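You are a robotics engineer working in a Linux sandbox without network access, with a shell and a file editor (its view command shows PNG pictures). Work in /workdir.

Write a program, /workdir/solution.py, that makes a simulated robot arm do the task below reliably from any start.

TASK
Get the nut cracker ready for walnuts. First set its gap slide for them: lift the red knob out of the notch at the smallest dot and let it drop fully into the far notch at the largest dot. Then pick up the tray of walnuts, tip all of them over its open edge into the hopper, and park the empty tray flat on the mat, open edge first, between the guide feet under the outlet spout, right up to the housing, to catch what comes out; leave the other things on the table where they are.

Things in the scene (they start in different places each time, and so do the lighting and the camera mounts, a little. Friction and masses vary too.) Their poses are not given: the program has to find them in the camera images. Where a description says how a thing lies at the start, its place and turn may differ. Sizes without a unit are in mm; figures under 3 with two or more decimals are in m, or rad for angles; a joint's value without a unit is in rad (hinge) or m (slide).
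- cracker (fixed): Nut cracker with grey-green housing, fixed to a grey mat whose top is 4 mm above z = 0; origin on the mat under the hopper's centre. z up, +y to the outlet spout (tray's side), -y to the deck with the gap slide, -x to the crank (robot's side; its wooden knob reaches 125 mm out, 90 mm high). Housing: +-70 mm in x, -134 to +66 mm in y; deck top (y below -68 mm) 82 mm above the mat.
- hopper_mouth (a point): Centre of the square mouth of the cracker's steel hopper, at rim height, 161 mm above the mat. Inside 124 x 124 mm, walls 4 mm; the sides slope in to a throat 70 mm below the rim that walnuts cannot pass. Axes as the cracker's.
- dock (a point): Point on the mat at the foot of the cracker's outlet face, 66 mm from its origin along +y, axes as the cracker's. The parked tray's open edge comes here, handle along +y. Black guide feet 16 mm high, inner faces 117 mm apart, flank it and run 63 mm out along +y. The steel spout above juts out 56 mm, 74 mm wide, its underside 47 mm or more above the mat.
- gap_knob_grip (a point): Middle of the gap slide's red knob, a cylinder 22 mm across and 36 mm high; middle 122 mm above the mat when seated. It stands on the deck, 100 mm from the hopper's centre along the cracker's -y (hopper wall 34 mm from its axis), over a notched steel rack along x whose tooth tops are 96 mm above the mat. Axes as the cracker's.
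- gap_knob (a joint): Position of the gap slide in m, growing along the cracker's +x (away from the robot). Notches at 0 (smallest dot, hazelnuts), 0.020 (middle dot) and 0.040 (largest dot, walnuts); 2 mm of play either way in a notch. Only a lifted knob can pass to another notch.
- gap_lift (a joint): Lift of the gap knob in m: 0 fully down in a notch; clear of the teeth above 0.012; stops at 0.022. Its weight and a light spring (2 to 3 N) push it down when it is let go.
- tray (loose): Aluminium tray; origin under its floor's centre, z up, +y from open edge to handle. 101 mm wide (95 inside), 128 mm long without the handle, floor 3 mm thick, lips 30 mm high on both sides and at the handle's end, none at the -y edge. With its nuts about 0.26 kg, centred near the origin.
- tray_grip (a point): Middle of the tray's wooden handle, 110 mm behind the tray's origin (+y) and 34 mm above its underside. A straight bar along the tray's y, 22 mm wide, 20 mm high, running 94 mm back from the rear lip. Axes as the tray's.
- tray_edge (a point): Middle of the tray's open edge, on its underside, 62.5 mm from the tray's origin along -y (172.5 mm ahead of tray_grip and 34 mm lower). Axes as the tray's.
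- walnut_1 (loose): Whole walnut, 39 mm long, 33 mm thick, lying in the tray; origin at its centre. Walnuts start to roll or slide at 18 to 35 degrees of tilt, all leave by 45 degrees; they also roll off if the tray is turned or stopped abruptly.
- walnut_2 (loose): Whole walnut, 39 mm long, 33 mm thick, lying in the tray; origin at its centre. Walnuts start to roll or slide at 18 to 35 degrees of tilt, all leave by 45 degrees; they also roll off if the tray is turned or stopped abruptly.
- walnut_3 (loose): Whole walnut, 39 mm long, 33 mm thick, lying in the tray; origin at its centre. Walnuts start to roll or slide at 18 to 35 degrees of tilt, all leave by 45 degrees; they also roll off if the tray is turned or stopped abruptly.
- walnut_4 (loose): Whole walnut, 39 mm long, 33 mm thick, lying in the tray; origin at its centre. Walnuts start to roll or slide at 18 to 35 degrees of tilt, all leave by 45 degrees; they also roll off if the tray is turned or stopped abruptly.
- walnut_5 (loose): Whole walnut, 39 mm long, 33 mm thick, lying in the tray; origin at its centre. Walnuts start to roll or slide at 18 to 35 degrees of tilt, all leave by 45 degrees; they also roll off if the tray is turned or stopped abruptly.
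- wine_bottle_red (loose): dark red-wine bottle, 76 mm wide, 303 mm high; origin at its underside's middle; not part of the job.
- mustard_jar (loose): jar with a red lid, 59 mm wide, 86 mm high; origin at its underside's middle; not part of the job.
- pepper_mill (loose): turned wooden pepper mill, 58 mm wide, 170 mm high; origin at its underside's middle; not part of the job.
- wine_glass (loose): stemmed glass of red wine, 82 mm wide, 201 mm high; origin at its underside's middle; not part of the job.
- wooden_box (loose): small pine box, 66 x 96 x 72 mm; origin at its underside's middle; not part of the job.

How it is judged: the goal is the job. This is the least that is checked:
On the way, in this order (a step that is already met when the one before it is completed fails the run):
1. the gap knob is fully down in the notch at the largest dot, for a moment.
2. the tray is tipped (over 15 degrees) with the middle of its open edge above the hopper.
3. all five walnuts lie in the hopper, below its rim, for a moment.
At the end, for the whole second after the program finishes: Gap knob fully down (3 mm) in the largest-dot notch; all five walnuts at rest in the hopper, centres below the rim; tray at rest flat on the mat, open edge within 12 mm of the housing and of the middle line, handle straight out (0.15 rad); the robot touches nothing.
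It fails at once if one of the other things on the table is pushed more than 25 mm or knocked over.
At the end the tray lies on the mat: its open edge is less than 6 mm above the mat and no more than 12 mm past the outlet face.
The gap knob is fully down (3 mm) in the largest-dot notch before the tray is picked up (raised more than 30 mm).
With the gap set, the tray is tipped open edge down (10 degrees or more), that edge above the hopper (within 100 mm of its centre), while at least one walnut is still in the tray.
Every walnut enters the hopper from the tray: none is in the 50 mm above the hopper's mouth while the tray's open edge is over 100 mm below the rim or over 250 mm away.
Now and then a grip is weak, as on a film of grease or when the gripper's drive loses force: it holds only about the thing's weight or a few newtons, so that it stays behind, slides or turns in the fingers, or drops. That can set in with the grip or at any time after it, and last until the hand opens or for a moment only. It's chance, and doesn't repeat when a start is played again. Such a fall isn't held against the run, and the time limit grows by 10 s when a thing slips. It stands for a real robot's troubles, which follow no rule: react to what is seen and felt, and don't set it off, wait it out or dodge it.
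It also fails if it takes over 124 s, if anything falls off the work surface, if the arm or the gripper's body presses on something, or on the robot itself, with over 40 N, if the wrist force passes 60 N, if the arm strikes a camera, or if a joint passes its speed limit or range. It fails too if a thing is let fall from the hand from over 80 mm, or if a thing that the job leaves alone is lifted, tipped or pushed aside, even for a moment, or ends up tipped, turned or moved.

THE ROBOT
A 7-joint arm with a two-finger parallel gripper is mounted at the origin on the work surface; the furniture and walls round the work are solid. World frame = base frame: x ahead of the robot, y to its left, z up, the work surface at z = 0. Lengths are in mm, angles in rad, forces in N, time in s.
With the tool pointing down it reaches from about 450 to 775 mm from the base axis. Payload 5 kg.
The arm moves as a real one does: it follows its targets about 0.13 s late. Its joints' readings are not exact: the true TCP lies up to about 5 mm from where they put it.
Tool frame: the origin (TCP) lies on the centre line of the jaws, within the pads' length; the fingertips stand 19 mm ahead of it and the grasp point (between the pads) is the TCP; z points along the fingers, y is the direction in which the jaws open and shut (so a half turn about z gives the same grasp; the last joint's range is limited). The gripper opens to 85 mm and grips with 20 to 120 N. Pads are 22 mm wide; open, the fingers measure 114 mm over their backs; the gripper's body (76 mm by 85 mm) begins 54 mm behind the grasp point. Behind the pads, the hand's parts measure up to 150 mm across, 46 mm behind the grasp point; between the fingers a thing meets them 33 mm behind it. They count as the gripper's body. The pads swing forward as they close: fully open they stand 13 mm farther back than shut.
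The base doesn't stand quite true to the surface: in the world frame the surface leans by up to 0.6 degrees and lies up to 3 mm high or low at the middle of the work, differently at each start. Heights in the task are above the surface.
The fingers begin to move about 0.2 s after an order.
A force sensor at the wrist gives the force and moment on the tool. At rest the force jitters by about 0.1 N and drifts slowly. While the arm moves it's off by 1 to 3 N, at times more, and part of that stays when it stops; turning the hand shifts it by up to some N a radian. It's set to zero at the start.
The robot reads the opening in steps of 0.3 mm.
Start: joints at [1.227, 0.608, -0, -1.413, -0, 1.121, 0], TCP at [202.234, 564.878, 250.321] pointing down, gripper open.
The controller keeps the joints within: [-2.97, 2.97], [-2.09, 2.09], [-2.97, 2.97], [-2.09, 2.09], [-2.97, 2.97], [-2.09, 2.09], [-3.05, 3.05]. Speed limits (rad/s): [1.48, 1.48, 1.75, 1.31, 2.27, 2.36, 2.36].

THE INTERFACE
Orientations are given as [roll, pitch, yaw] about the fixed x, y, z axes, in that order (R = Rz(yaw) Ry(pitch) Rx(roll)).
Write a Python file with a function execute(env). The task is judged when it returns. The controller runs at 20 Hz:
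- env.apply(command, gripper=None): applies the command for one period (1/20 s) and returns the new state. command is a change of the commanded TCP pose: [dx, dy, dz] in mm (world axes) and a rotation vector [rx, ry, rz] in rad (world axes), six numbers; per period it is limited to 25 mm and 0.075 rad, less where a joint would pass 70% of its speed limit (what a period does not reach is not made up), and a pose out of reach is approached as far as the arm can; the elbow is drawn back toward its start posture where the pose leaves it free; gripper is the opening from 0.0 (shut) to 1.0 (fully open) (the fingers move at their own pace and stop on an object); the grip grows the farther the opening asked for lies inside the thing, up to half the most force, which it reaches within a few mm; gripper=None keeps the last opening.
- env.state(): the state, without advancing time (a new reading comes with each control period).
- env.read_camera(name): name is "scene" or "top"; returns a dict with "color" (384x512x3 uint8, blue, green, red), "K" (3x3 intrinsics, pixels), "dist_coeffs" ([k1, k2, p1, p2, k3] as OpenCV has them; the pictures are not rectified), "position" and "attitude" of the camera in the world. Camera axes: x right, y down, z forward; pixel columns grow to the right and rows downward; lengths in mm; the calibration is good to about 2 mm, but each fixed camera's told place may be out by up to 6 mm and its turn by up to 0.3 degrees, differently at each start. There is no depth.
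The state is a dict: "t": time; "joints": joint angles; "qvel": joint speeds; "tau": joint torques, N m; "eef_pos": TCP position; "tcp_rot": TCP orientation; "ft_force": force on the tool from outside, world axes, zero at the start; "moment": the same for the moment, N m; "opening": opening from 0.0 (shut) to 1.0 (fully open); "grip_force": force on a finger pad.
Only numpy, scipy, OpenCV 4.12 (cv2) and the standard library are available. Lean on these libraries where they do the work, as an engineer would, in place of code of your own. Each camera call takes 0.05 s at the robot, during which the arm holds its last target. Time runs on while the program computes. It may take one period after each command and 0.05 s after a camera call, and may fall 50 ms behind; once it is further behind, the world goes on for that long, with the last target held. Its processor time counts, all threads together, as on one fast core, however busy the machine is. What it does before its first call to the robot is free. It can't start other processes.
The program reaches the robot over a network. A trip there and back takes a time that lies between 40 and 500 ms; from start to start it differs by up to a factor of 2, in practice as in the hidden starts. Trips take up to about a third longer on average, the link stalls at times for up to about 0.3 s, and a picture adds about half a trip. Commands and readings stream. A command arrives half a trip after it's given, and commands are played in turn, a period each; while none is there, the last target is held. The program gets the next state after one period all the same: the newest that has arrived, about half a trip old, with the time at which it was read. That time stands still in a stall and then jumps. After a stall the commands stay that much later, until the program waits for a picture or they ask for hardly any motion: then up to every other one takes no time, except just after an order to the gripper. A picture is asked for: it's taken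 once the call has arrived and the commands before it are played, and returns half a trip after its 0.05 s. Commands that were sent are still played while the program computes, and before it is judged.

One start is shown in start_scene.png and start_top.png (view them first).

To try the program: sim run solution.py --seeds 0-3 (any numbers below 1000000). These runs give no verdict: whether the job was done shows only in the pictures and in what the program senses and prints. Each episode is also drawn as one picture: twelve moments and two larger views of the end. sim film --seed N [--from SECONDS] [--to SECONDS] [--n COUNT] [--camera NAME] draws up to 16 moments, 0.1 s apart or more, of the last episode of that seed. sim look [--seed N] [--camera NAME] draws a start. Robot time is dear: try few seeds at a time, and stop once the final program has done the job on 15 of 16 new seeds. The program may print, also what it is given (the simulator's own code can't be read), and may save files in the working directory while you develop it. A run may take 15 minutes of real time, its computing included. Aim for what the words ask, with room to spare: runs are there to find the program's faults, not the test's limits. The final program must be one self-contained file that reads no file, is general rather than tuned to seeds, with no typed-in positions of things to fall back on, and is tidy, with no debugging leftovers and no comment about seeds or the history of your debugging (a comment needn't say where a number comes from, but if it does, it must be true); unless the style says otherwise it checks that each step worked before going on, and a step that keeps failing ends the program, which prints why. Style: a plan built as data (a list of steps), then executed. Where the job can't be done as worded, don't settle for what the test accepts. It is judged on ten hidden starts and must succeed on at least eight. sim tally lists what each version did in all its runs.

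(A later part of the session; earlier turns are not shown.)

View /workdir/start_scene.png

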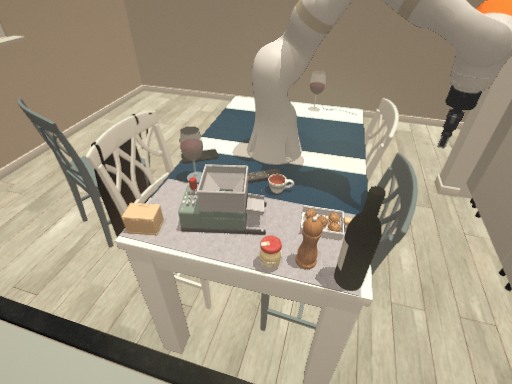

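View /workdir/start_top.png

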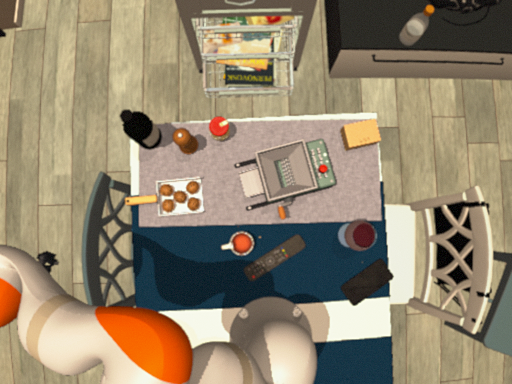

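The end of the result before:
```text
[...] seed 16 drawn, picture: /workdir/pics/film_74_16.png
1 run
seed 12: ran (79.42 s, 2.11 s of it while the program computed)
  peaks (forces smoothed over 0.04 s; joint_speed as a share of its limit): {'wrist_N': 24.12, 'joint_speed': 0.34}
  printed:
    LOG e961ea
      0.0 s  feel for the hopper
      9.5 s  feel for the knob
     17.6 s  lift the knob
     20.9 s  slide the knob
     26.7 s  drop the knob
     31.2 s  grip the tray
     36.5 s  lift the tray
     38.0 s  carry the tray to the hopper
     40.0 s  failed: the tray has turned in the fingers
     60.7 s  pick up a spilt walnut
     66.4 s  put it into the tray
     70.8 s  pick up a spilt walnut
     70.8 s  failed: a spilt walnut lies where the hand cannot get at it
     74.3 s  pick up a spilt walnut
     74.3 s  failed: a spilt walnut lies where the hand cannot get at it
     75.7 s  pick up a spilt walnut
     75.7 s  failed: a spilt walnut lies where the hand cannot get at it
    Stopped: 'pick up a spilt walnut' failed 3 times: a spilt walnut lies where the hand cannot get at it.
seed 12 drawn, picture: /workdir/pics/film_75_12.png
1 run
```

```bash
cd /workdir/dev; cat > surv.py <<'E'
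from plot import *
class Env:
    def __init__(s,p): s.p=list(p)
    def state(s): return dict(tcp_rot=np.array([np.pi,0,1.2]),eef_pos=np.zeros(3))
    def read_camera(s,n): return s.p.pop(0)
ims=[]
for k in sys.argv[1:]:
    d=series(k); tops=[p for _,n,p in d['pics'] if n=='top'][:4]; j=Job(Env(tops))
    for p in tops:
        j.survey(); v=View(p); im=cv2.resize(p['color'],None,fx=2,fy=2); P=lambda q:np.int32(v.pixels(np.array(q,float))*2)
        for n in j.strays: cv2.circle(im,tuple(P((*n,21))),14,(255,0,255),1)
        for n in j.loaded: cv2.circle(im,tuple(P((*n,21))),3,(255,0,0),-1)
        cv2.polylines(im,[P(j.tray.to_world([(-50,-62,30),(-50,65,30),(0,65,40),(0,157,40),(0,65,40),(50,65,30),(50,-62,30)]))],False,(0,255,0))
        print(k,j.poured,len(j.loaded),np.array(j.strays).tolist()); ims.append(im[190:600,200:820])
ims+=[0*ims[0]]*(-len(ims)%3)
cv2.imwrite('o1.png',np.vstack([np.hstack(ims[i:i+3]) for i in range(0,len(ims),3)]))
E
python3 surv.py 27 12; python3 plot.py 27:75:94 16:32:42 12:36:58
```

View /workdir/dev/o1.png

View /workdir/dev/o.png

```text
27 0 5 []
27 0 5 [[150.0, 312.0]]
27 0 5 []
27 0 5 [[150.0, 312.0]]
12 0 5 []
12 0 0 [[620.0, 66.0], [452.0, 32.0], [536.0, 142.0]]
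12 0 1 [[452.0, 32.0], [536.0, 142.0]]
12 0 1 [[452.0, 32.0], [536.0, 142.0]]
```

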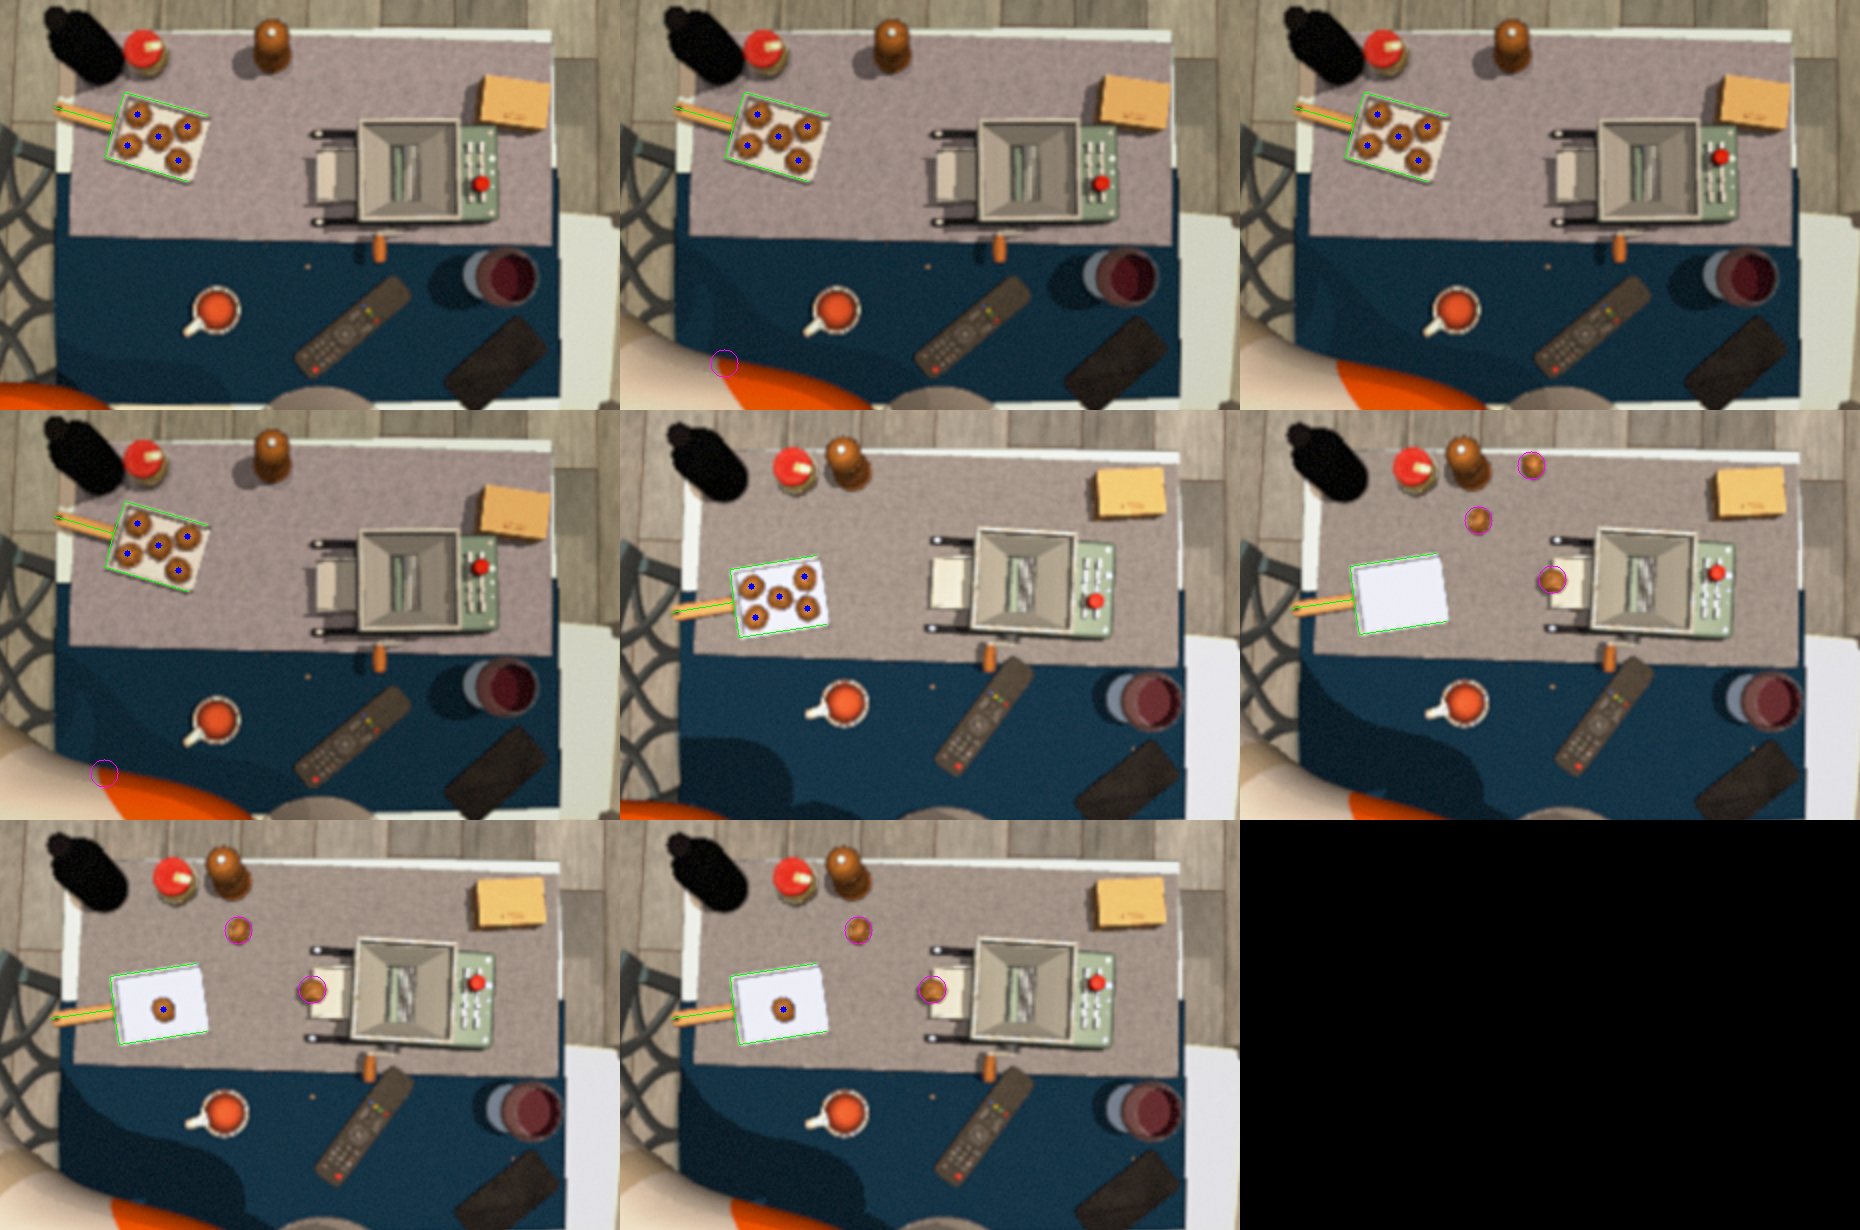

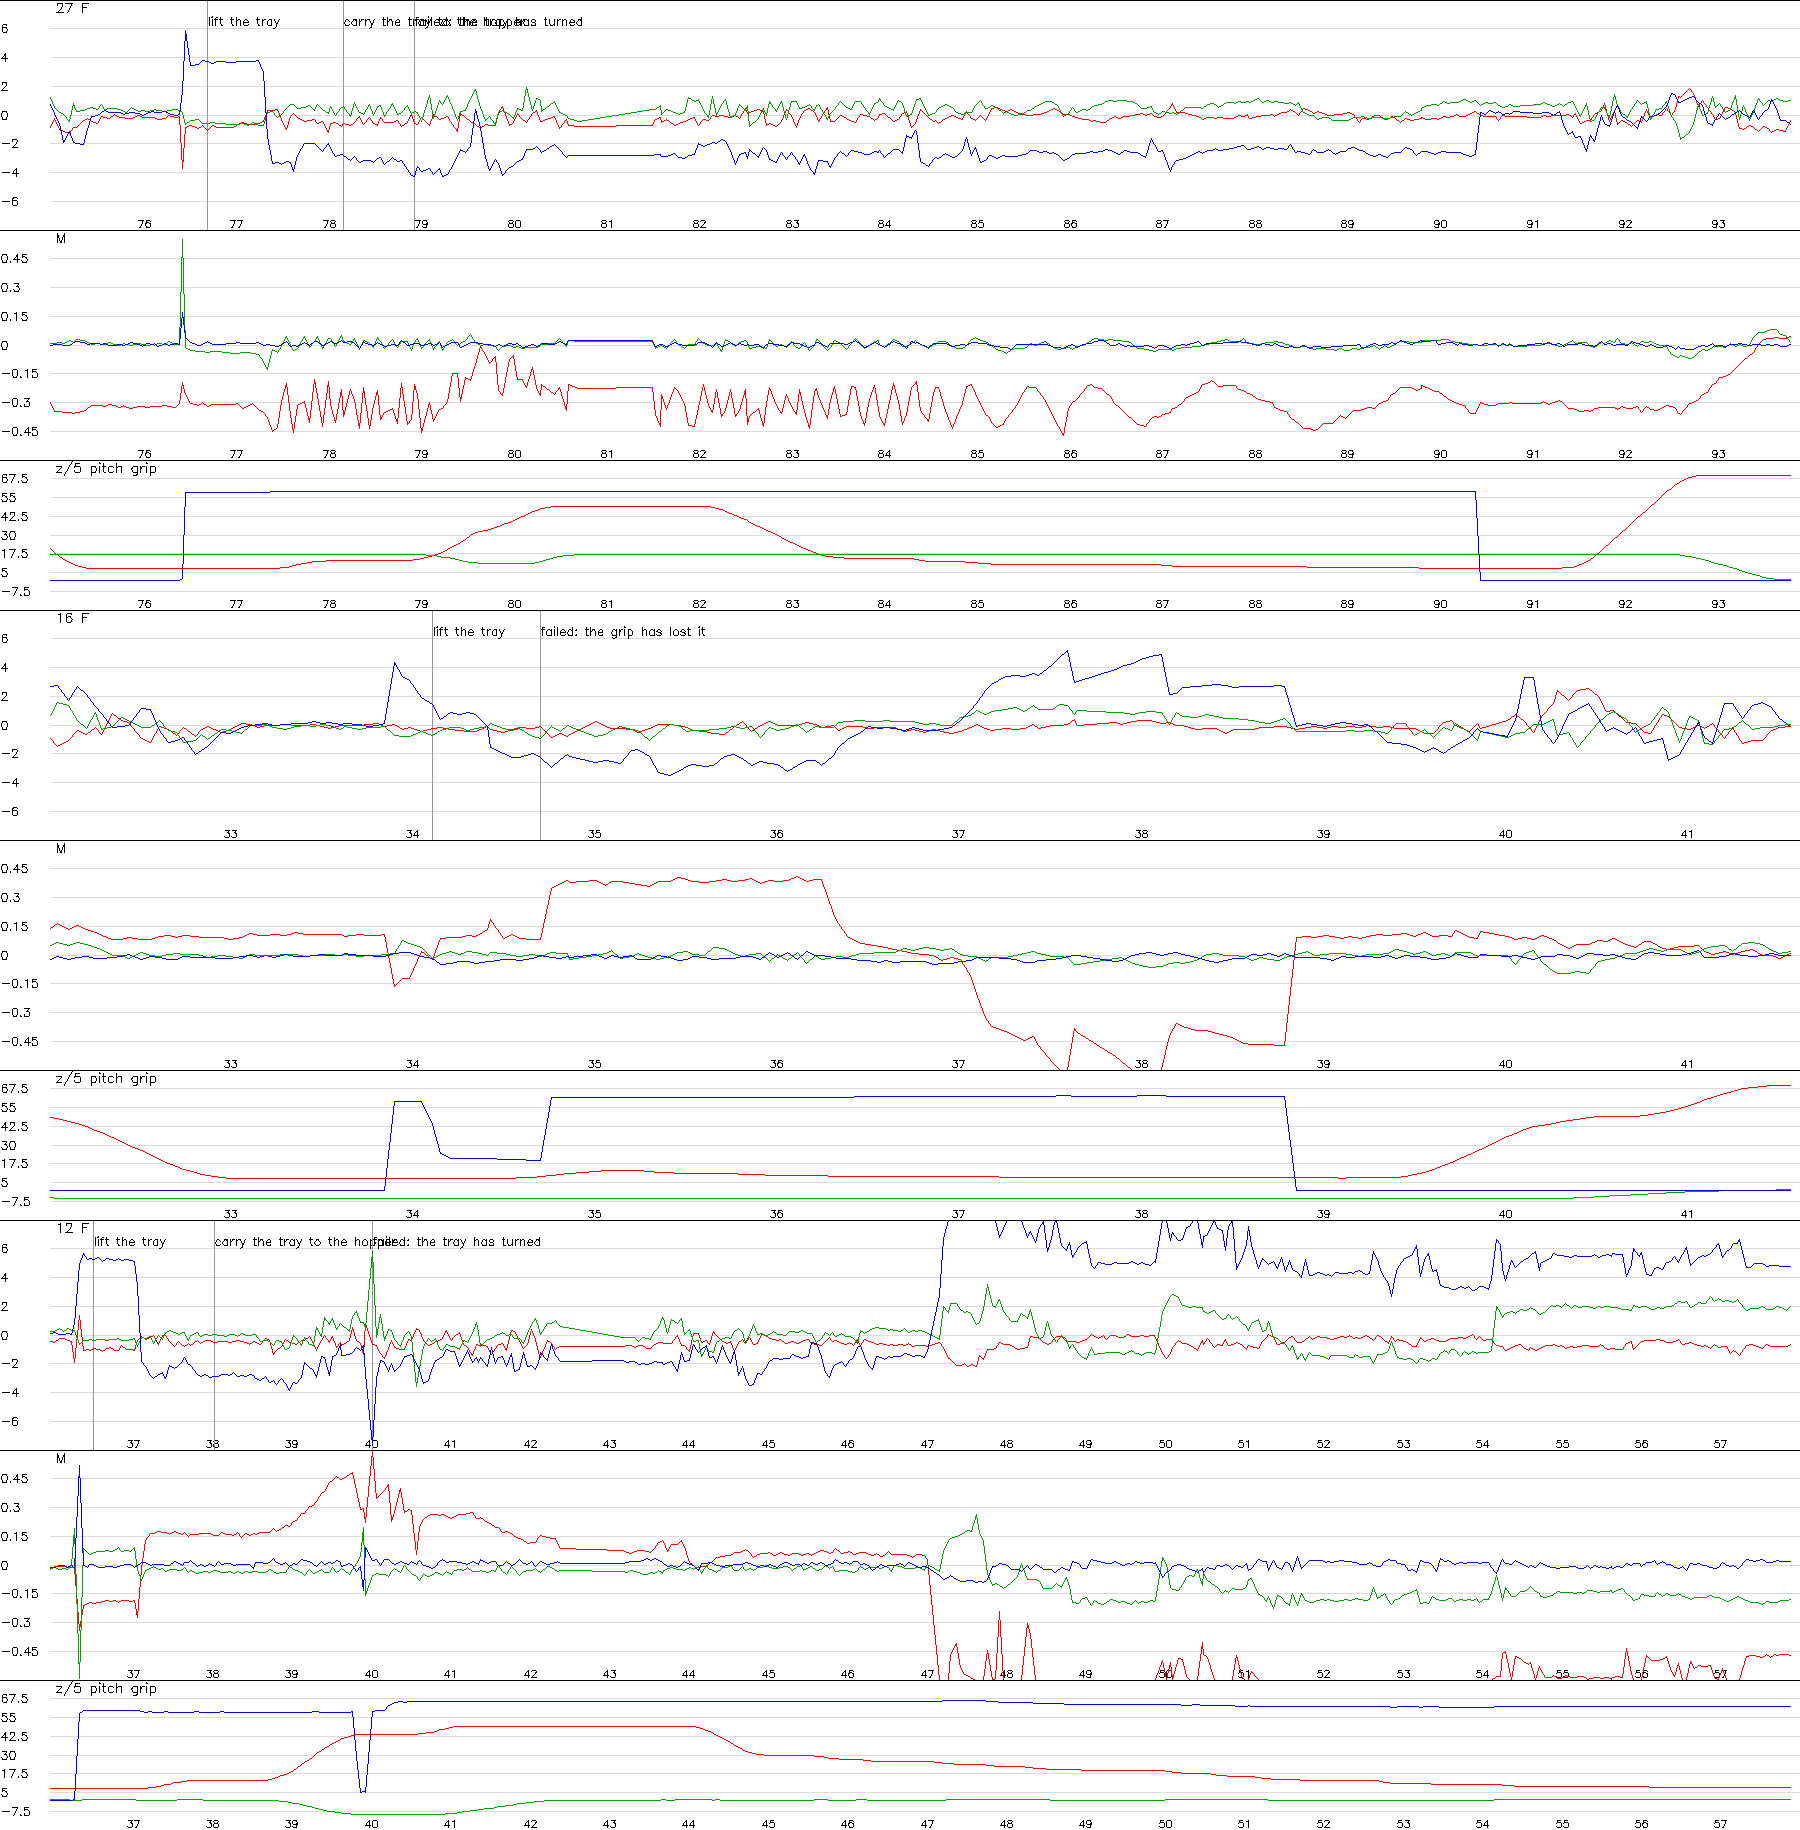

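```bash
cd /workdir; python3 - <<'E'
s=open('solution.py').read()
def rep(a,b):
    global s
    assert s.count(a)==1,(s.count(a),a); s=s.replace(a,b)
rep("from dataclasses import dataclass","from dataclasses import dataclass, replace")
rep("np.arange(150, 750, CELL)","np.arange(230, 750, CELL)")
rep("CARRY_Z, CARRY_PITCH = 208.0, -0.17","CARRY_Z, CARRY_PITCH = 228.0, -0.25")
rep("NOTCHES, NOTCH_PLAY = (-20.0, 0.0, 20.0), 2.0","NOTCHES, NOTCH_PLAY, TOOTH_LIFT = (-20.0, 0.0, 20.0), 2.0, 12.0")
rep("MOST_DROOP = 0.2\n","MOST_DROOP_TO_POUR, MOST_DROOP_TO_PARK = 0.55, 0.22\n")
rep('''        self.strays = [nut for nut in nuts if self.is_stray(nut)]
''','''        missing = max(0, NUT_COUNT - self.poured - len(self.loaded))
        self.strays = [nut for nut in nuts if self.is_stray(nut)][:missing]
''')
rep("self.calibrated = self.gap_set = False","self.calibrated = self.gap_set = self.tipped = False")
rep("if job.loaded or job.strays:","if job.loaded or job.strays or not job.tipped:")
rep('''    def check_grip(self, width):''','''    def check_grip(self, width, least_force=35.0):''')
rep('self.state["grip_force"] < 20:','self.state["grip_force"] < least_force:')
rep('''        arm.move([self.cracker.pose(self.knob_x, KNOB_Y, KNOB_GRIP_Z)], speed=60.0, blend=0.15)
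        unloaded = arm.load()
        arm.grip(2 * KNOB_RADIUS)
        arm.move([arm.shifted((0, 0, KNOB_LIFT))], speed=40.0, blend=0.15)
''','''        raised = 0.0 if self.knob_x in NOTCHES else TOOTH_LIFT
        arm.move([self.cracker.pose(self.knob_x, KNOB_Y, KNOB_GRIP_Z + raised)], speed=60.0, blend=0.15)
        unloaded = arm.load()
        arm.grip(2 * KNOB_RADIUS)
        arm.move([arm.shifted((0, 0, KNOB_LIFT - raised))], speed=40.0, blend=0.15)
''')
rep('''        """Lets the knob go, then nudges it back: only the side of the far notch stops it there."""''',
'''        """Lets the knob go and nudges it back, which the side of the far notch must stop. Then
        the other pad moves it to the middle of the notch."""''')
rep("-gap - NOTCH_PLAY - 3, 0, 0","-gap - NOTCH_PLAY - 6, 0, 0")
rep('''        arm.opening = KNOB_OPENING
        arm.glide([self.cracker.pose(NOTCHES[-1], KNOB_Y, KNOB_GRIP_Z)], speed=40.0, blend=0.15)
''','''        for x in (NOTCHES[-1] + gap, NOTCHES[-1]):
            arm.glide([self.cracker.pose(x, KNOB_Y, KNOB_GRIP_Z)], speed=25.0, blend=0.25)
        arm.opening = KNOB_OPENING
''')
a=s.index('    def lift_tray'); b=s.index('    def lower_tray')
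s=s[:a]+'''    def droop(self):
        """Waits for the arm, then measures how far the tray has turned in the fingers."""
        self.arm.move([self.arm.pose], blend=0)
        return find_droop(View(self.env.read_camera("scene")), self.hold, self.arm.pose)

    def check_droop(self, most):
        droop = self.droop()
        if droop > most:
            raise StepFailed(f"the tray has turned {np.degrees(droop):.0f} degrees in the fingers")
        return droop

    def lift_tray(self):
        """Lifts the tray a little; its whole weight must then hang out ahead of the fingers."""
        arm = self.arm

        def hangs():
            force = arm.state["ft_force"] - self.unloaded[:3]
            moment = self.tipping_moment(arm.state["moment"] - self.unloaded[3:])
            return moment - force[2] * np.sin(self.hold.lean) * TCP_TO_SENSOR / 1000 > 0.095

        arm.move(self.hold.hand(way_up(self.cracker, self.tray)[:1]), speed=80.0)
        if not arm.wait(1.2, hangs):
            raise StepFailed("the tray has not come up with the hand")

    def carry_tray(self, goal):
        """Takes the tray up, tipped back, and to `goal`. If the grip's force or the tray's moment
        falls away, stops to look, and goes on only if the tray is still well held."""
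        arm, moments = self.arm, []

        def watch():
            arm.check_grip(HANDLE_WIDTH)
            moments.append(self.tipping_moment(arm.state["moment"]) + MOMENT_PER_PITCH * np.sin(arm.sensed()[4]))
            if np.median(moments[-5:]) < np.median(moments[:5]) - 0.1:
                raise StepFailed("the tray's moment has fallen")

        way = self.hold.hand(way_up(self.cracker, self.tray)[1:] + [goal])
        pace = dict(speed=200.0, spin=0.6, blend=0.5)
        try:
            arm.watch = watch
            arm.glide(way, **pace)
        except StepFailed as alarm:
            self.report(f"{alarm}; looking at the tray")
            arm.watch = partial(arm.check_grip, HANDLE_WIDTH)
            if arm.pose[2] < way[-2, 2] - 30:
                arm.glide(way[:-1], **pace)
            self.check_droop(MOST_DROOP_TO_PARK)
            arm.glide(way[-1:], **pace)
        arm.watch = partial(arm.check_grip, HANDLE_WIDTH, least_force=0)

    def pour(self):
        """Tips the tray about its edge, raises the edge clear of the heap and draws the tray back."""
        arm = self.arm
        hold = replace(self.hold, lean=self.hold.lean - max(0, self.check_droop(MOST_DROOP_TO_POUR)))
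        self.landing = before_spout(self.cracker, self.hold, 0)
        tipping = [self.cracker.pose(0, POUR_Y, POUR_Z, pitch=pitch) for pitch in np.linspace(0.2, POUR_PITCH, 8)]
        arm.glide(hold.hand(tipping), speed=150.0, spin=0.4)
        arm.wait(0.6)
        arm.glide(hold.hand([tipping[-1] + (0, 0, 20, 0, 0)]), speed=60.0)
        self.tipped = True
        arm.glide(self.hold.hand([self.cracker.pose(0, POUR_Y + 20, CARRY_Z, pitch=0.3),
                                  before_spout(self.cracker, self.hold, CARRY_Z)]), speed=200.0, spin=0.7)

    def bring_tray_down(self):
        self.landing = before_spout(self.cracker, self.hold, 0)
        self.check_droop(MOST_DROOP_TO_PARK)
        self.arm.watch = partial(self.arm.check_grip, HANDLE_WIDTH)
        self.arm.glide(self.hold.hand([before_spout(self.cracker, self.hold, ENTRY_Z)]), speed=200.0)

'''+s[b:]
rep('''    def survey(self):''','''    def report(self, text):
        print(f"{self.arm.state['t']:5.1f} s  {text}")

    def survey(self):''')
rep('''print(f"{job.arm.state['t']:5.1f} s  {step.name}")''','job.report(step.name)')
rep('''print(f"{job.arm.state['t']:5.1f} s  failed: {why}")''','job.report(f"failed: {why}")')
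open('solution.py','w').write(s)
E
cd dev; python3 t3.py | awk 'NR>1{print}' | cut -c1-130 | awk '$4!="-20.0" || $5!=5 || $17<15' ; python3 t5.py 0 1 2 3 4 5 6 7 8 9 10; python3 plot.py 27:97:124; sed -n '/^class Arm/,$p' ../solution.py
```

View /workdir/dev/o.png

```text
0 [(0, 5, 0, -20.0, 11), (5, 0, 0, 20.0, 6)]
1 [(0, 5, 0, -20.0, 11), (5, 0, 0, 20.0, 6)]
2 [(0, 5, 0, -20.0, 11), (5, 0, 0, 20.0, 6)]
3 [(0, 5, 0, -20.0, 11), (5, 0, 0, 20.0, 6)]
4 [(0, 5, 0, -20.0, 11), (5, 0, 0, 20.0, 6)]
5 [(0, 5, 0, -20.0, 11), (5, 0, 0, 20.0, 6)]
6 [(0, 5, 0, -20.0, 11), (5, 0, 0, 20.0, 6)]
7 [(0, 5, 0, -20.0, 11), (5, 0, 0, 20.0, 6)]
8 [(0, 5, 0, -20.0, 11), (5, 0, 0, 20.0, 6)]
9 [(0, 5, 0, -20.0, 11), (5, 0, 0, 20.0, 6)]
10 [(0, 5, 0, -20.0, 11), (5, 0, 0, 20.0, 6)]
class Arm:
    """Streams poses to the robot. Poses are in the top camera's idea of the world; `offset`,
    found by touch, leads from there to the robot's own."""

    def __init__(self, env):
        self.env = env
        self.state = env.state()
        self.offset = np.zeros(3)
        self.pose = self.sensed()
        self.opening = FULL_OPENING
        self.watch = None

    def sensed(self):
        rotation = Rotation.from_euler("xyz", self.state["tcp_rot"]) * TOOL_DOWN.inv()
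        return np.r_[self.state["eef_pos"] - self.offset, rotation.as_euler("ZXY")[:2]]

    def sensed_opening(self):
        return self.state["opening"] * FULL_OPENING

    def correct(self, error):
        """Takes note that the hand is `error` farther on than it was thought to be."""
        self.offset -= error
        self.pose[:3] += error

    def tick(self, pose=None):
        pose = self.pose if pose is None else np.array(pose)
        spin = (attitude(pose) * attitude(self.pose).inv()).as_rotvec()
        self.state = self.env.apply(np.r_[pose[:3] - self.pose[:3], spin], self.opening / FULL_OPENING)
        self.pose = pose
        if self.watch:
            self.watch()

    def load(self, ticks=3):
        """Force and moment at the wrist, averaged while the arm stands still."""
        readings = []
        for _ in range(ticks):
            self.tick()
            readings.append(np.r_[self.state["ft_force"], self.state["moment"]])
        return np.mean(readings, axis=0)

    def wait(self, seconds, until=lambda: False):
        for _ in range(round(seconds / PERIOD)):
            if until():
                return True
            self.tick()
        return until()

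    def arrived(self):
        miss = self.sensed() - self.pose
        return np.linalg.norm(miss[:3]) < 0.8 and abs(miss[3:]).max() < 0.005

    def glide(self, waypoints, speed=280.0, spin=0.8, blend=0.35):
        """Runs through the waypoints with rounded corners; does not wait for the arm to follow."""
        points = np.vstack([self.pose, waypoints])
        legs = np.diff(points, axis=0)
        durations = np.maximum(np.linalg.norm(legs[:, :3], axis=1) / speed, np.linalg.norm(legs[:, 3:], axis=1) / spin)
        knots = np.r_[0, np.cumsum(durations + 1e-6)]
        window = round(blend / PERIOD) | 1
        times = np.arange(-(window // 2), knots[-1] / PERIOD + window // 2 + 1) * PERIOD
        path = np.column_stack([np.interp(times, knots, column) for column in points.T])
        for pose in ndimage.uniform_filter1d(path, window, axis=0, mode="nearest")[1:]:
            self.tick(pose)

    def move(self, waypoints, **pace):
        """Glides through the waypoints and waits until the arm is seen to be at the last one."""
        self.glide(waypoints, **pace)
        if self.wait(3.0, self.arrived):
            return
        goal, self.pose = self.pose, self.sensed()
        if np.linalg.norm(self.state["ft_force"]) < 15:
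            self.glide([goal], speed=30.0, spin=0.2)
            if self.wait(3.0, self.arrived):
                return
            self.pose = self.sensed()
        raise StepFailed("the arm did not get to where it was sent")

    def shifted(self, vector):
        return self.pose + (*vector, 0, 0)

    def creep(self, vector, lead=2.0, force=3.5):
        """Moves by `vector` or until something resists; returns whether it did. The arm is stiff and
        its readings are late, so the target is never more than `lead` ahead of the last reading."""
        length = np.linalg.norm(vector)
        direction = np.asarray(vector) / length
        rest = self.load()[:3]
        start, sent = self.pose.copy(), 0.0
        for _ in range(round((4 + 1.5 * length / lead) / PERIOD)):
            gone = (self.sensed() - start)[:3] @ direction
            if (rest - self.state["ft_force"]) @ direction > force:
                self.tick(start + (*direction * gone, 0, 0))
                return True
            if gone > length - 0.15:
                return False
            sent = max(sent, min(length, gone + lead, sent + lead / 3))
            self.tick(start + (*direction * sent, 0, 0))
        raise StepFailed("the arm does not follow")

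    def grip(self, width):
        """Shuts the fingers on a thing of this width."""
        self.opening = 0.0
        self.wait(2.5, lambda: self.state["grip_force"] > 40 or self.sensed_opening() < 5)
        self.wait(0.15)
        self.check_grip(width)

    def holds(self, width):
        return abs(self.sensed_opening() - width) < 8

    def check_grip(self, width, least_force=35.0):
        if not self.holds(width):
            raise StepFailed(f"the fingers are {self.sensed_opening():.0f} mm apart, on a thing of {width:.0f} mm")
        if self.state["grip_force"] < least_force:
            raise StepFailed("the grip has lost its force")

    def release(self, opening):
        self.watch = None
        self.opening = opening
        if not self.wait(3.0, lambda: self.sensed_opening() > opening - 3):
            raise StepFailed("the fingers do not open")


# ---------------------------------------------------------------- the job

class Job:
    """What is known of the scene, and the steps that change it."""

    def __init__(self, env):
        self.env = env
        self.arm = Arm(env)
        self.cracker = self.bystanders = self.brown_at_start = None
        self.knob_x = self.tray = None
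        self.loaded, self.strays, self.poured = [], [], 0
        self.calibrated = self.gap_set = self.tipped = False
        self.hold = self.unloaded = self.landing = None

    def report(self, text):
        print(f"{self.arm.state['t']:5.1f} s  {text}")

    def survey(self):
        """Looks at the table from above; the arm must be out of the way."""
        view = View(self.env.read_camera("top"))
        nuts = find_nuts(view)
        self.tray = find_tray(view, nuts)
        if self.cracker is None:
            self.cracker, self.bystanders = find_cracker(view), find_bystanders(view, self.tray)
            brown = ndimage.binary_dilation(view.level(view.brown, NUT_RADIUS) > 0.1, iterations=3)
            self.brown_at_start = np.array([p for p in View.GRID[brown] if not on_tray(self.tray, p)])
        self.knob_x = find_knob(view, self.cracker)
        self.poured = count_in_hopper(view, self.cracker)
        self.loaded = [nut for nut in nuts if in_tray(self.tray, nut)]
        missing = max(0, NUT_COUNT - self.poured - len(self.loaded))
        self.strays = [nut for nut in nuts if self.is_stray(nut)][:missing]

    def is_stray(self, spot):
        x, y, _ = self.cracker.to_local((*spot, 0))
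        on_cracker = abs(x) < 75 and -150 < y < DOCK_Y
        was_there = np.linalg.norm(self.brown_at_start - spot, axis=1).min() < 2 * View.CELL
        return not (on_cracker or was_there or on_tray(self.tray, spot))

    def tray_within(self, sideways, out, yaw):
        """Whether the tray lies this near to its place at the dock."""
        x, y, _ = self.cracker.to_local(self.tray.to_world((0, EDGE_Y, 0)))
        return abs(x) < sideways and abs(y - DOCK_Y) < out and abs(self.tray.yaw - self.cracker.yaw) < yaw

    def travel(self, goal, lowest=245.0):
        """Takes the hand up, round the base above everything in the way, and down to `goal`."""
        ends = [(np.hypot(*p[:2]), np.arctan2(p[1], p[0]), *p[2:]) for p in (self.arm.pose, goal)]
        radius, bearing, z, yaw, pitch = np.linspace(*ends, 12).T
        things = np.vstack([self.bystanders, standing(self.cracker, CRACKER_CYLINDERS)])
        for height in (lowest, 245.0, LOOKOUT[2]):
            arc = np.column_stack([radius * np.cos(bearing), radius * np.sin(bearing), z.clip(height), yaw, pitch])
            if clearance(HAND_BALLS, arc, things).min() > 40:
                break
        self.arm.move([*arc, goal])

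    def withdraw(self):
        self.travel(LOOKOUT)

    # The gap slide.

    def feel_hopper(self):
        """Touches the hopper's wall with the sides of the pads, which fixes the cracker's y."""
        arm, touch_y = self.arm, -HOPPER_WALL - PAD_HALF_WIDTH
        arm.opening = KNOB_OPENING + 6
        self.travel(self.cracker.pose(self.knob_x, touch_y - 14, RIM))
        if not arm.creep(self.cracker.direction(0, 30, 0)):
            raise StepFailed("the hopper's wall was not felt")
        arm.correct(self.cracker.direction(0, touch_y - self.cracker.to_local(arm.pose[:3])[1], 0))

    def feel_knob(self):
        """Pushes the knob to the side of its notch with one pad, which fixes the cracker's x."""
        arm = self.arm
        arm.move([self.cracker.pose(self.knob_x, KNOB_Y, RIM),
                  self.cracker.pose(self.knob_x, KNOB_Y, KNOB_GRIP_Z)], speed=90.0, blend=0.25)
        arm.opening = KNOB_OPENING
        if not arm.creep(self.cracker.direction(32, 0, 0)):
            raise StepFailed("the knob was not felt")
        touch_x = self.knob_x + NOTCH_PLAY - KNOB_RADIUS + arm.sensed_opening() / 2
        arm.correct(self.cracker.direction(touch_x - self.cracker.to_local(arm.pose[:3])[0], 0, 0))
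        self.calibrated = True

    def go_to_knob(self):
        self.arm.opening = KNOB_OPENING
        self.travel(self.cracker.pose(self.knob_x, KNOB_Y, KNOB_GRIP_Z))

    def lift_knob(self):
        arm = self.arm
        raised = 0.0 if self.knob_x in NOTCHES else TOOTH_LIFT
        arm.move([self.cracker.pose(self.knob_x, KNOB_Y, KNOB_GRIP_Z + raised)], speed=60.0, blend=0.15)
        unloaded = arm.load()
        arm.grip(2 * KNOB_RADIUS)
        arm.move([arm.shifted((0, 0, KNOB_LIFT - raised))], speed=40.0, blend=0.15)
        if (arm.load() - unloaded)[2] > -1.5:
            raise StepFailed("the pull of the knob's spring is not felt")

    def slide_knob(self):
        """A knob that is not up, or slips down, stops at the far side of a notch: creeps past each."""
        arm, z = self.arm, KNOB_GRIP_Z + KNOB_LIFT
        for notch in NOTCHES[:-1]:
            if notch >= self.knob_x:
                arm.glide([self.cracker.pose(notch + NOTCH_PLAY - 1, KNOB_Y, z)], speed=40.0, blend=0.15)
                if arm.creep(self.cracker.direction(4.0, 0, 0), force=5.0):
                    raise StepFailed("the knob is caught in a notch")
        arm.move([self.cracker.pose(NOTCHES[-1], KNOB_Y, z)], speed=40.0, blend=0.15)

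    def drop_knob(self):
        """Lets the knob go and nudges it back, which the side of the far notch must stop. Then
        the other pad moves it to the middle of the notch."""
        arm, gap = self.arm, 4.0
        self.gap_set = False
        arm.release(2 * (KNOB_RADIUS + gap))
        arm.move([self.cracker.pose(NOTCHES[-1], KNOB_Y, KNOB_GRIP_Z)], speed=60.0, blend=0.15)
        if not arm.creep(self.cracker.direction(-gap - NOTCH_PLAY - 6, 0, 0)):
            raise StepFailed("the knob has not dropped into the far notch")
        for x in (NOTCHES[-1] + gap, NOTCHES[-1]):
            arm.glide([self.cracker.pose(x, KNOB_Y, KNOB_GRIP_Z)], speed=25.0, blend=0.25)
        arm.opening = KNOB_OPENING
        self.gap_set = True

    def leave_knob(self):
        self.arm.release(KNOB_OPENING)

    # Walnuts that were spilt.

    def pick_stray(self, nut):
        """Grips a walnut from above, with the jaws turned the way that has the most room."""
        others = [(*other, NUT_RADIUS + 2, MAT + 2 * NUT_RADIUS) for other in self.strays if other is not nut]
        things = np.vstack([self.bystanders, standing(self.cracker, CRACKER_CYLINDERS),
                            standing(self.tray, TRAY_CYLINDERS), *others])
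        grasps = np.array([(*nut, MAT + NUT_GRIP_Z, yaw, 0) for yaw in np.linspace(-1.8, 1.0, 15)])
        room = clearance(np.vstack([HAND_BALLS, OPEN_PAD_BALLS]), grasps, things)
        if room.max() < 0 or spare_reach(grasps[0]) < 3:
            raise StepFailed("a spilt walnut lies where the hand cannot get at it")
        self.arm.opening = NUT_OPENING
        self.travel(grasps[(room.clip(None, 15) - abs(grasps[:, 3])).argmax()], lowest=115.0)
        self.arm.grip(2 * NUT_RADIUS + 2)
        self.strays = [other for other in self.strays if other is not nut]

    def load_stray(self):
        """Lets the walnut go just above the emptiest place in the tray."""
        drops = np.array([self.tray.pose(x, y, NUT_DROP_Z) for x, y in NUT_PLACES])
        things = np.vstack([self.bystanders, standing(self.cracker, CRACKER_CYLINDERS)])
        drops = drops[(clearance(HAND_BALLS, drops, things) > 8) & (spare_reach(drops) > 3)]
        if not len(drops):
            raise StepFailed("the hand cannot get above the tray")
        drop = max(drops, key=lambda p: min([np.linalg.norm(p[:2] - nut) for nut in self.loaded], default=0))
        self.travel(drop, lowest=115.0)
        self.arm.check_grip(2 * NUT_RADIUS + 2)
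        self.arm.release(NUT_OPENING - 10)
        self.loaded.append(drop[:2])

    def leave_stray(self):
        self.arm.release(NUT_OPENING)

    # The tray.

    def grip_tray(self):
        self.hold, room = choose_hold(self.cracker, self.tray, self.bystanders)
        if room < -10:
            raise StepFailed("something that must be left alone stands in the tray's way")
        self.landing = self.tray.pose(0, EDGE_Y, 0)
        self.arm.opening = HANDLE_OPENING
        self.travel(self.hold.hand(self.landing))
        self.unloaded = self.arm.load()
        self.arm.grip(HANDLE_WIDTH)
        self.arm.watch = partial(self.arm.check_grip, HANDLE_WIDTH)

    def tipping_moment(self, moment):
        """The part of a moment at the wrist that tips the tray's edge down, in N m."""
        return turn(moment, -self.arm.sensed()[3])[0]

    def droop(self):
        """Waits for the arm, then measures how far the tray has turned in the fingers."""
        self.arm.move([self.arm.pose], blend=0)
        return find_droop(View(self.env.read_camera("scene")), self.hold, self.arm.pose)

    def check_droop(self, most):
        droop = self.droop()
        if droop > most:
            raise StepFailed(f"the tray has turned {np.degrees(droop):.0f} degrees in the fingers")
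        return droop

    def lift_tray(self):
        """Lifts the tray a little; its whole weight must then hang out ahead of the fingers."""
        arm = self.arm

        def hangs():
            force = arm.state["ft_force"] - self.unloaded[:3]
            moment = self.tipping_moment(arm.state["moment"] - self.unloaded[3:])
            return moment - force[2] * np.sin(self.hold.lean) * TCP_TO_SENSOR / 1000 > 0.095

        arm.move(self.hold.hand(way_up(self.cracker, self.tray)[:1]), speed=80.0)
        if not arm.wait(1.2, hangs):
            raise StepFailed("the tray has not come up with the hand")

    def carry_tray(self, goal):
        """Takes the tray up, tipped back, and to `goal`. If the grip's force or the tray's moment
        falls away, stops to look, and goes on only if the tray is still well held."""
        arm, moments = self.arm, []

        def watch():
            arm.check_grip(HANDLE_WIDTH)
            moments.append(self.tipping_moment(arm.state["moment"]) + MOMENT_PER_PITCH * np.sin(arm.sensed()[4]))
            if np.median(moments[-5:]) < np.median(moments[:5]) - 0.1:
                raise StepFailed("the tray's moment has fallen")

        way = self.hold.hand(way_up(self.cracker, self.tray)[1:] + [goal])
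        pace = dict(speed=200.0, spin=0.6, blend=0.5)
        try:
            arm.watch = watch
            arm.glide(way, **pace)
        except StepFailed as alarm:
            self.report(f"{alarm}; looking at the tray")
            arm.watch = partial(arm.check_grip, HANDLE_WIDTH)
            if arm.pose[2] < way[-2, 2] - 30:
                arm.glide(way[:-1], **pace)
            self.check_droop(MOST_DROOP_TO_PARK)
            arm.glide(way[-1:], **pace)
        arm.watch = partial(arm.check_grip, HANDLE_WIDTH, least_force=0)

    def pour(self):
        """Tips the tray about its edge, raises the edge clear of the heap and draws the tray back."""
        arm = self.arm
        hold = replace(self.hold, lean=self.hold.lean - max(0, self.check_droop(MOST_DROOP_TO_POUR)))
        self.landing = before_spout(self.cracker, self.hold, 0)
        tipping = [self.cracker.pose(0, POUR_Y, POUR_Z, pitch=pitch) for pitch in np.linspace(0.2, POUR_PITCH, 8)]
        arm.glide(hold.hand(tipping), speed=150.0, spin=0.4)
        arm.wait(0.6)
        arm.glide(hold.hand([tipping[-1] + (0, 0, 20, 0, 0)]), speed=60.0)
        self.tipped = True
        arm.glide(self.hold.hand([self.cracker.pose(0, POUR_Y + 20, CARRY_Z, pitch=0.3),
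                                  before_spout(self.cracker, self.hold, CARRY_Z)]), speed=200.0, spin=0.7)

    def bring_tray_down(self):
        self.landing = before_spout(self.cracker, self.hold, 0)
        self.check_droop(MOST_DROOP_TO_PARK)
        self.arm.watch = partial(self.arm.check_grip, HANDLE_WIDTH)
        self.arm.glide(self.hold.hand([before_spout(self.cracker, self.hold, ENTRY_Z)]), speed=200.0)

    def lower_tray(self):
        """Lowers the tray the last bit. A drooping edge lands first, and the mat turns it level."""
        for height, lead in ((7.0, 7.0), (2.0, 2.0)):
            drop = self.arm.pose[2] - (MAT + HANDLE_Z + height)
            if drop > 0.5 and self.arm.creep((0, 0, -drop), lead, force=16.0):
                break

    def park_tray(self):
        """Brings the tray in above the guide feet, lowers it between them and pushes it home."""
        arm = self.arm
        arm.move(self.hold.hand([under_spout(self.cracker, self.hold, ENTRY_Z)]), speed=80.0)
        self.lower_tray()
        if arm.pose[2] > MAT + HANDLE_Z + 10:
            raise StepFailed("the tray has come down on something")
        arm.move([arm.shifted((0, 0, 3))], speed=40.0, blend=0.15)
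        if not arm.creep(self.cracker.direction(0, -18, 0), force=5.0):
            raise StepFailed("the housing was not felt")
        arm.move([arm.shifted(self.cracker.direction(0, 0.7, -2))], speed=40.0, blend=0.15)
        arm.release(HANDLE_WIDTH + 14)

    def put_tray_down(self):
        """Lays the tray flat on the mat, however it hangs, and lets go so that it can be gripped afresh."""
        arm, hold = self.arm, self.hold
        arm.watch = None
        if hold and arm.holds(HANDLE_WIDTH) and arm.pose[2] > MAT + HANDLE_Z + ENTRY_Z + 10:
            above = hold.hand(self.landing + (0, 0, CARRY_Z, 0, 0))
            arm.glide([arm.shifted((0, 0, max(0, above[2] - arm.pose[2]))), above], speed=150.0, spin=0.6)
            pitches = np.arange(max(self.droop(), 0.01), 0, -0.25)
            swing = hold.hand([self.landing + (0, 0, 5, 0, pitch) for pitch in (*pitches, 0)])
            swing[:, 4] = hold.lean
            swing[:, 2] = swing[:, 2].clip(MAT + HANDLE_Z + 15)
            arm.move([(*swing[0, :2], *above[2:]), swing[0] + (0, 0, 20, 0, 0)], speed=150.0)
            for pose in swing:
                step = (pose - arm.pose)[:3]
                if np.linalg.norm(step) > 1 and arm.holds(HANDLE_WIDTH) and arm.creep(step, lead=12.0, force=20.0):
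                    break
        if hold and arm.holds(HANDLE_WIDTH):
            self.lower_tray()
        arm.release(HANDLE_OPENING)


# ---------------------------------------------------------------- the plan

@dataclass(frozen=True)
class Step:
    name: str
    run: Callable[[], None]
    make_safe: Callable[[], None]


def build_plan(job):
    """The steps that remain, given what the last survey showed."""
    knob, strays, tray = [], [], []
    if not job.gap_set or job.knob_x != NOTCHES[-1]:
        knob = [("go to the knob", job.go_to_knob)] if job.calibrated else [
            ("feel for the hopper", job.feel_hopper),
            ("feel for the knob", job.feel_knob)]
        knob += [("lift the knob", job.lift_knob),
                 ("slide the knob", job.slide_knob),
                 ("drop the knob", job.drop_knob)]
    for nut in job.strays:
        strays += [("pick up a spilt walnut", partial(job.pick_stray, nut)),
                   ("put it into the tray", job.load_stray)]
    if job.loaded or job.strays or not job.tipped:
        tray = [("carry the tray to the hopper", lambda: job.carry_tray(over_hopper(job.cracker))),
                ("pour", job.pour),
                ("bring the tray down", job.bring_tray_down)]
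    elif not job.tray_within(sideways=12, out=100, yaw=0.2):
        tray = [("carry the tray to the spout", lambda: job.carry_tray(before_spout(job.cracker, job.hold, CARRY_Z))),
                ("bring the tray down", job.bring_tray_down)]
    if tray or not job.tray_within(sideways=9, out=7, yaw=0.1):
        tray = [("grip the tray", job.grip_tray),
                ("lift the tray", job.lift_tray),
                *tray,
                ("park the tray", job.park_tray)]
    groups = ((knob, job.leave_knob), (strays, job.leave_stray), (tray, job.put_tray_down))
    return [Step(name, run, make_safe) for steps, make_safe in groups for name, run in steps]


def run_plan(job, plan):
    """Runs the steps in turn; returns the name of the one that failed, if any, and why."""
    for step in plan:
        job.report(step.name)
        try:
            step.run()
        except StepFailed as why:
            job.report(f"failed: {why}")
            step.make_safe()
            return step.name, why
    return "check the result", "the job is still not done"


def work(job):
    setbacks = Counter()
    job.survey()
    while plan := build_plan(job):
        name, why = run_plan(job, plan)
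        job.withdraw()
        job.survey()
        setbacks[name] += 1
        if setbacks[name] >= TRIES and build_plan(job):
            raise StepFailed(f"'{name}' failed {TRIES} times: {why}")
    if job.poured < NUT_COUNT:
        raise StepFailed(f"only {job.poured} walnuts can be made out in the hopper, and none elsewhere")


def execute(env):
    try:
        work(Job(env))
        print("Done: the gap is set, the walnuts are in the hopper and the tray is parked.")
    except StepFailed as why:
        print(f"Stopped: {why}.")
Traceback (most recent call last):
  File "/workdir/dev/t3.py", line 16, in <module>
    way=[h.hand(w) for w in way_to_hopper(c,tr)+[c.pose(0,POUR_Y,POUR_Z,pitch=p) for p in (.2,.5,.9)]+way_to_dock(c,h)]
                            ^^^^^^^^^^^^^
NameError: name 'way_to_hopper' is not defined
```

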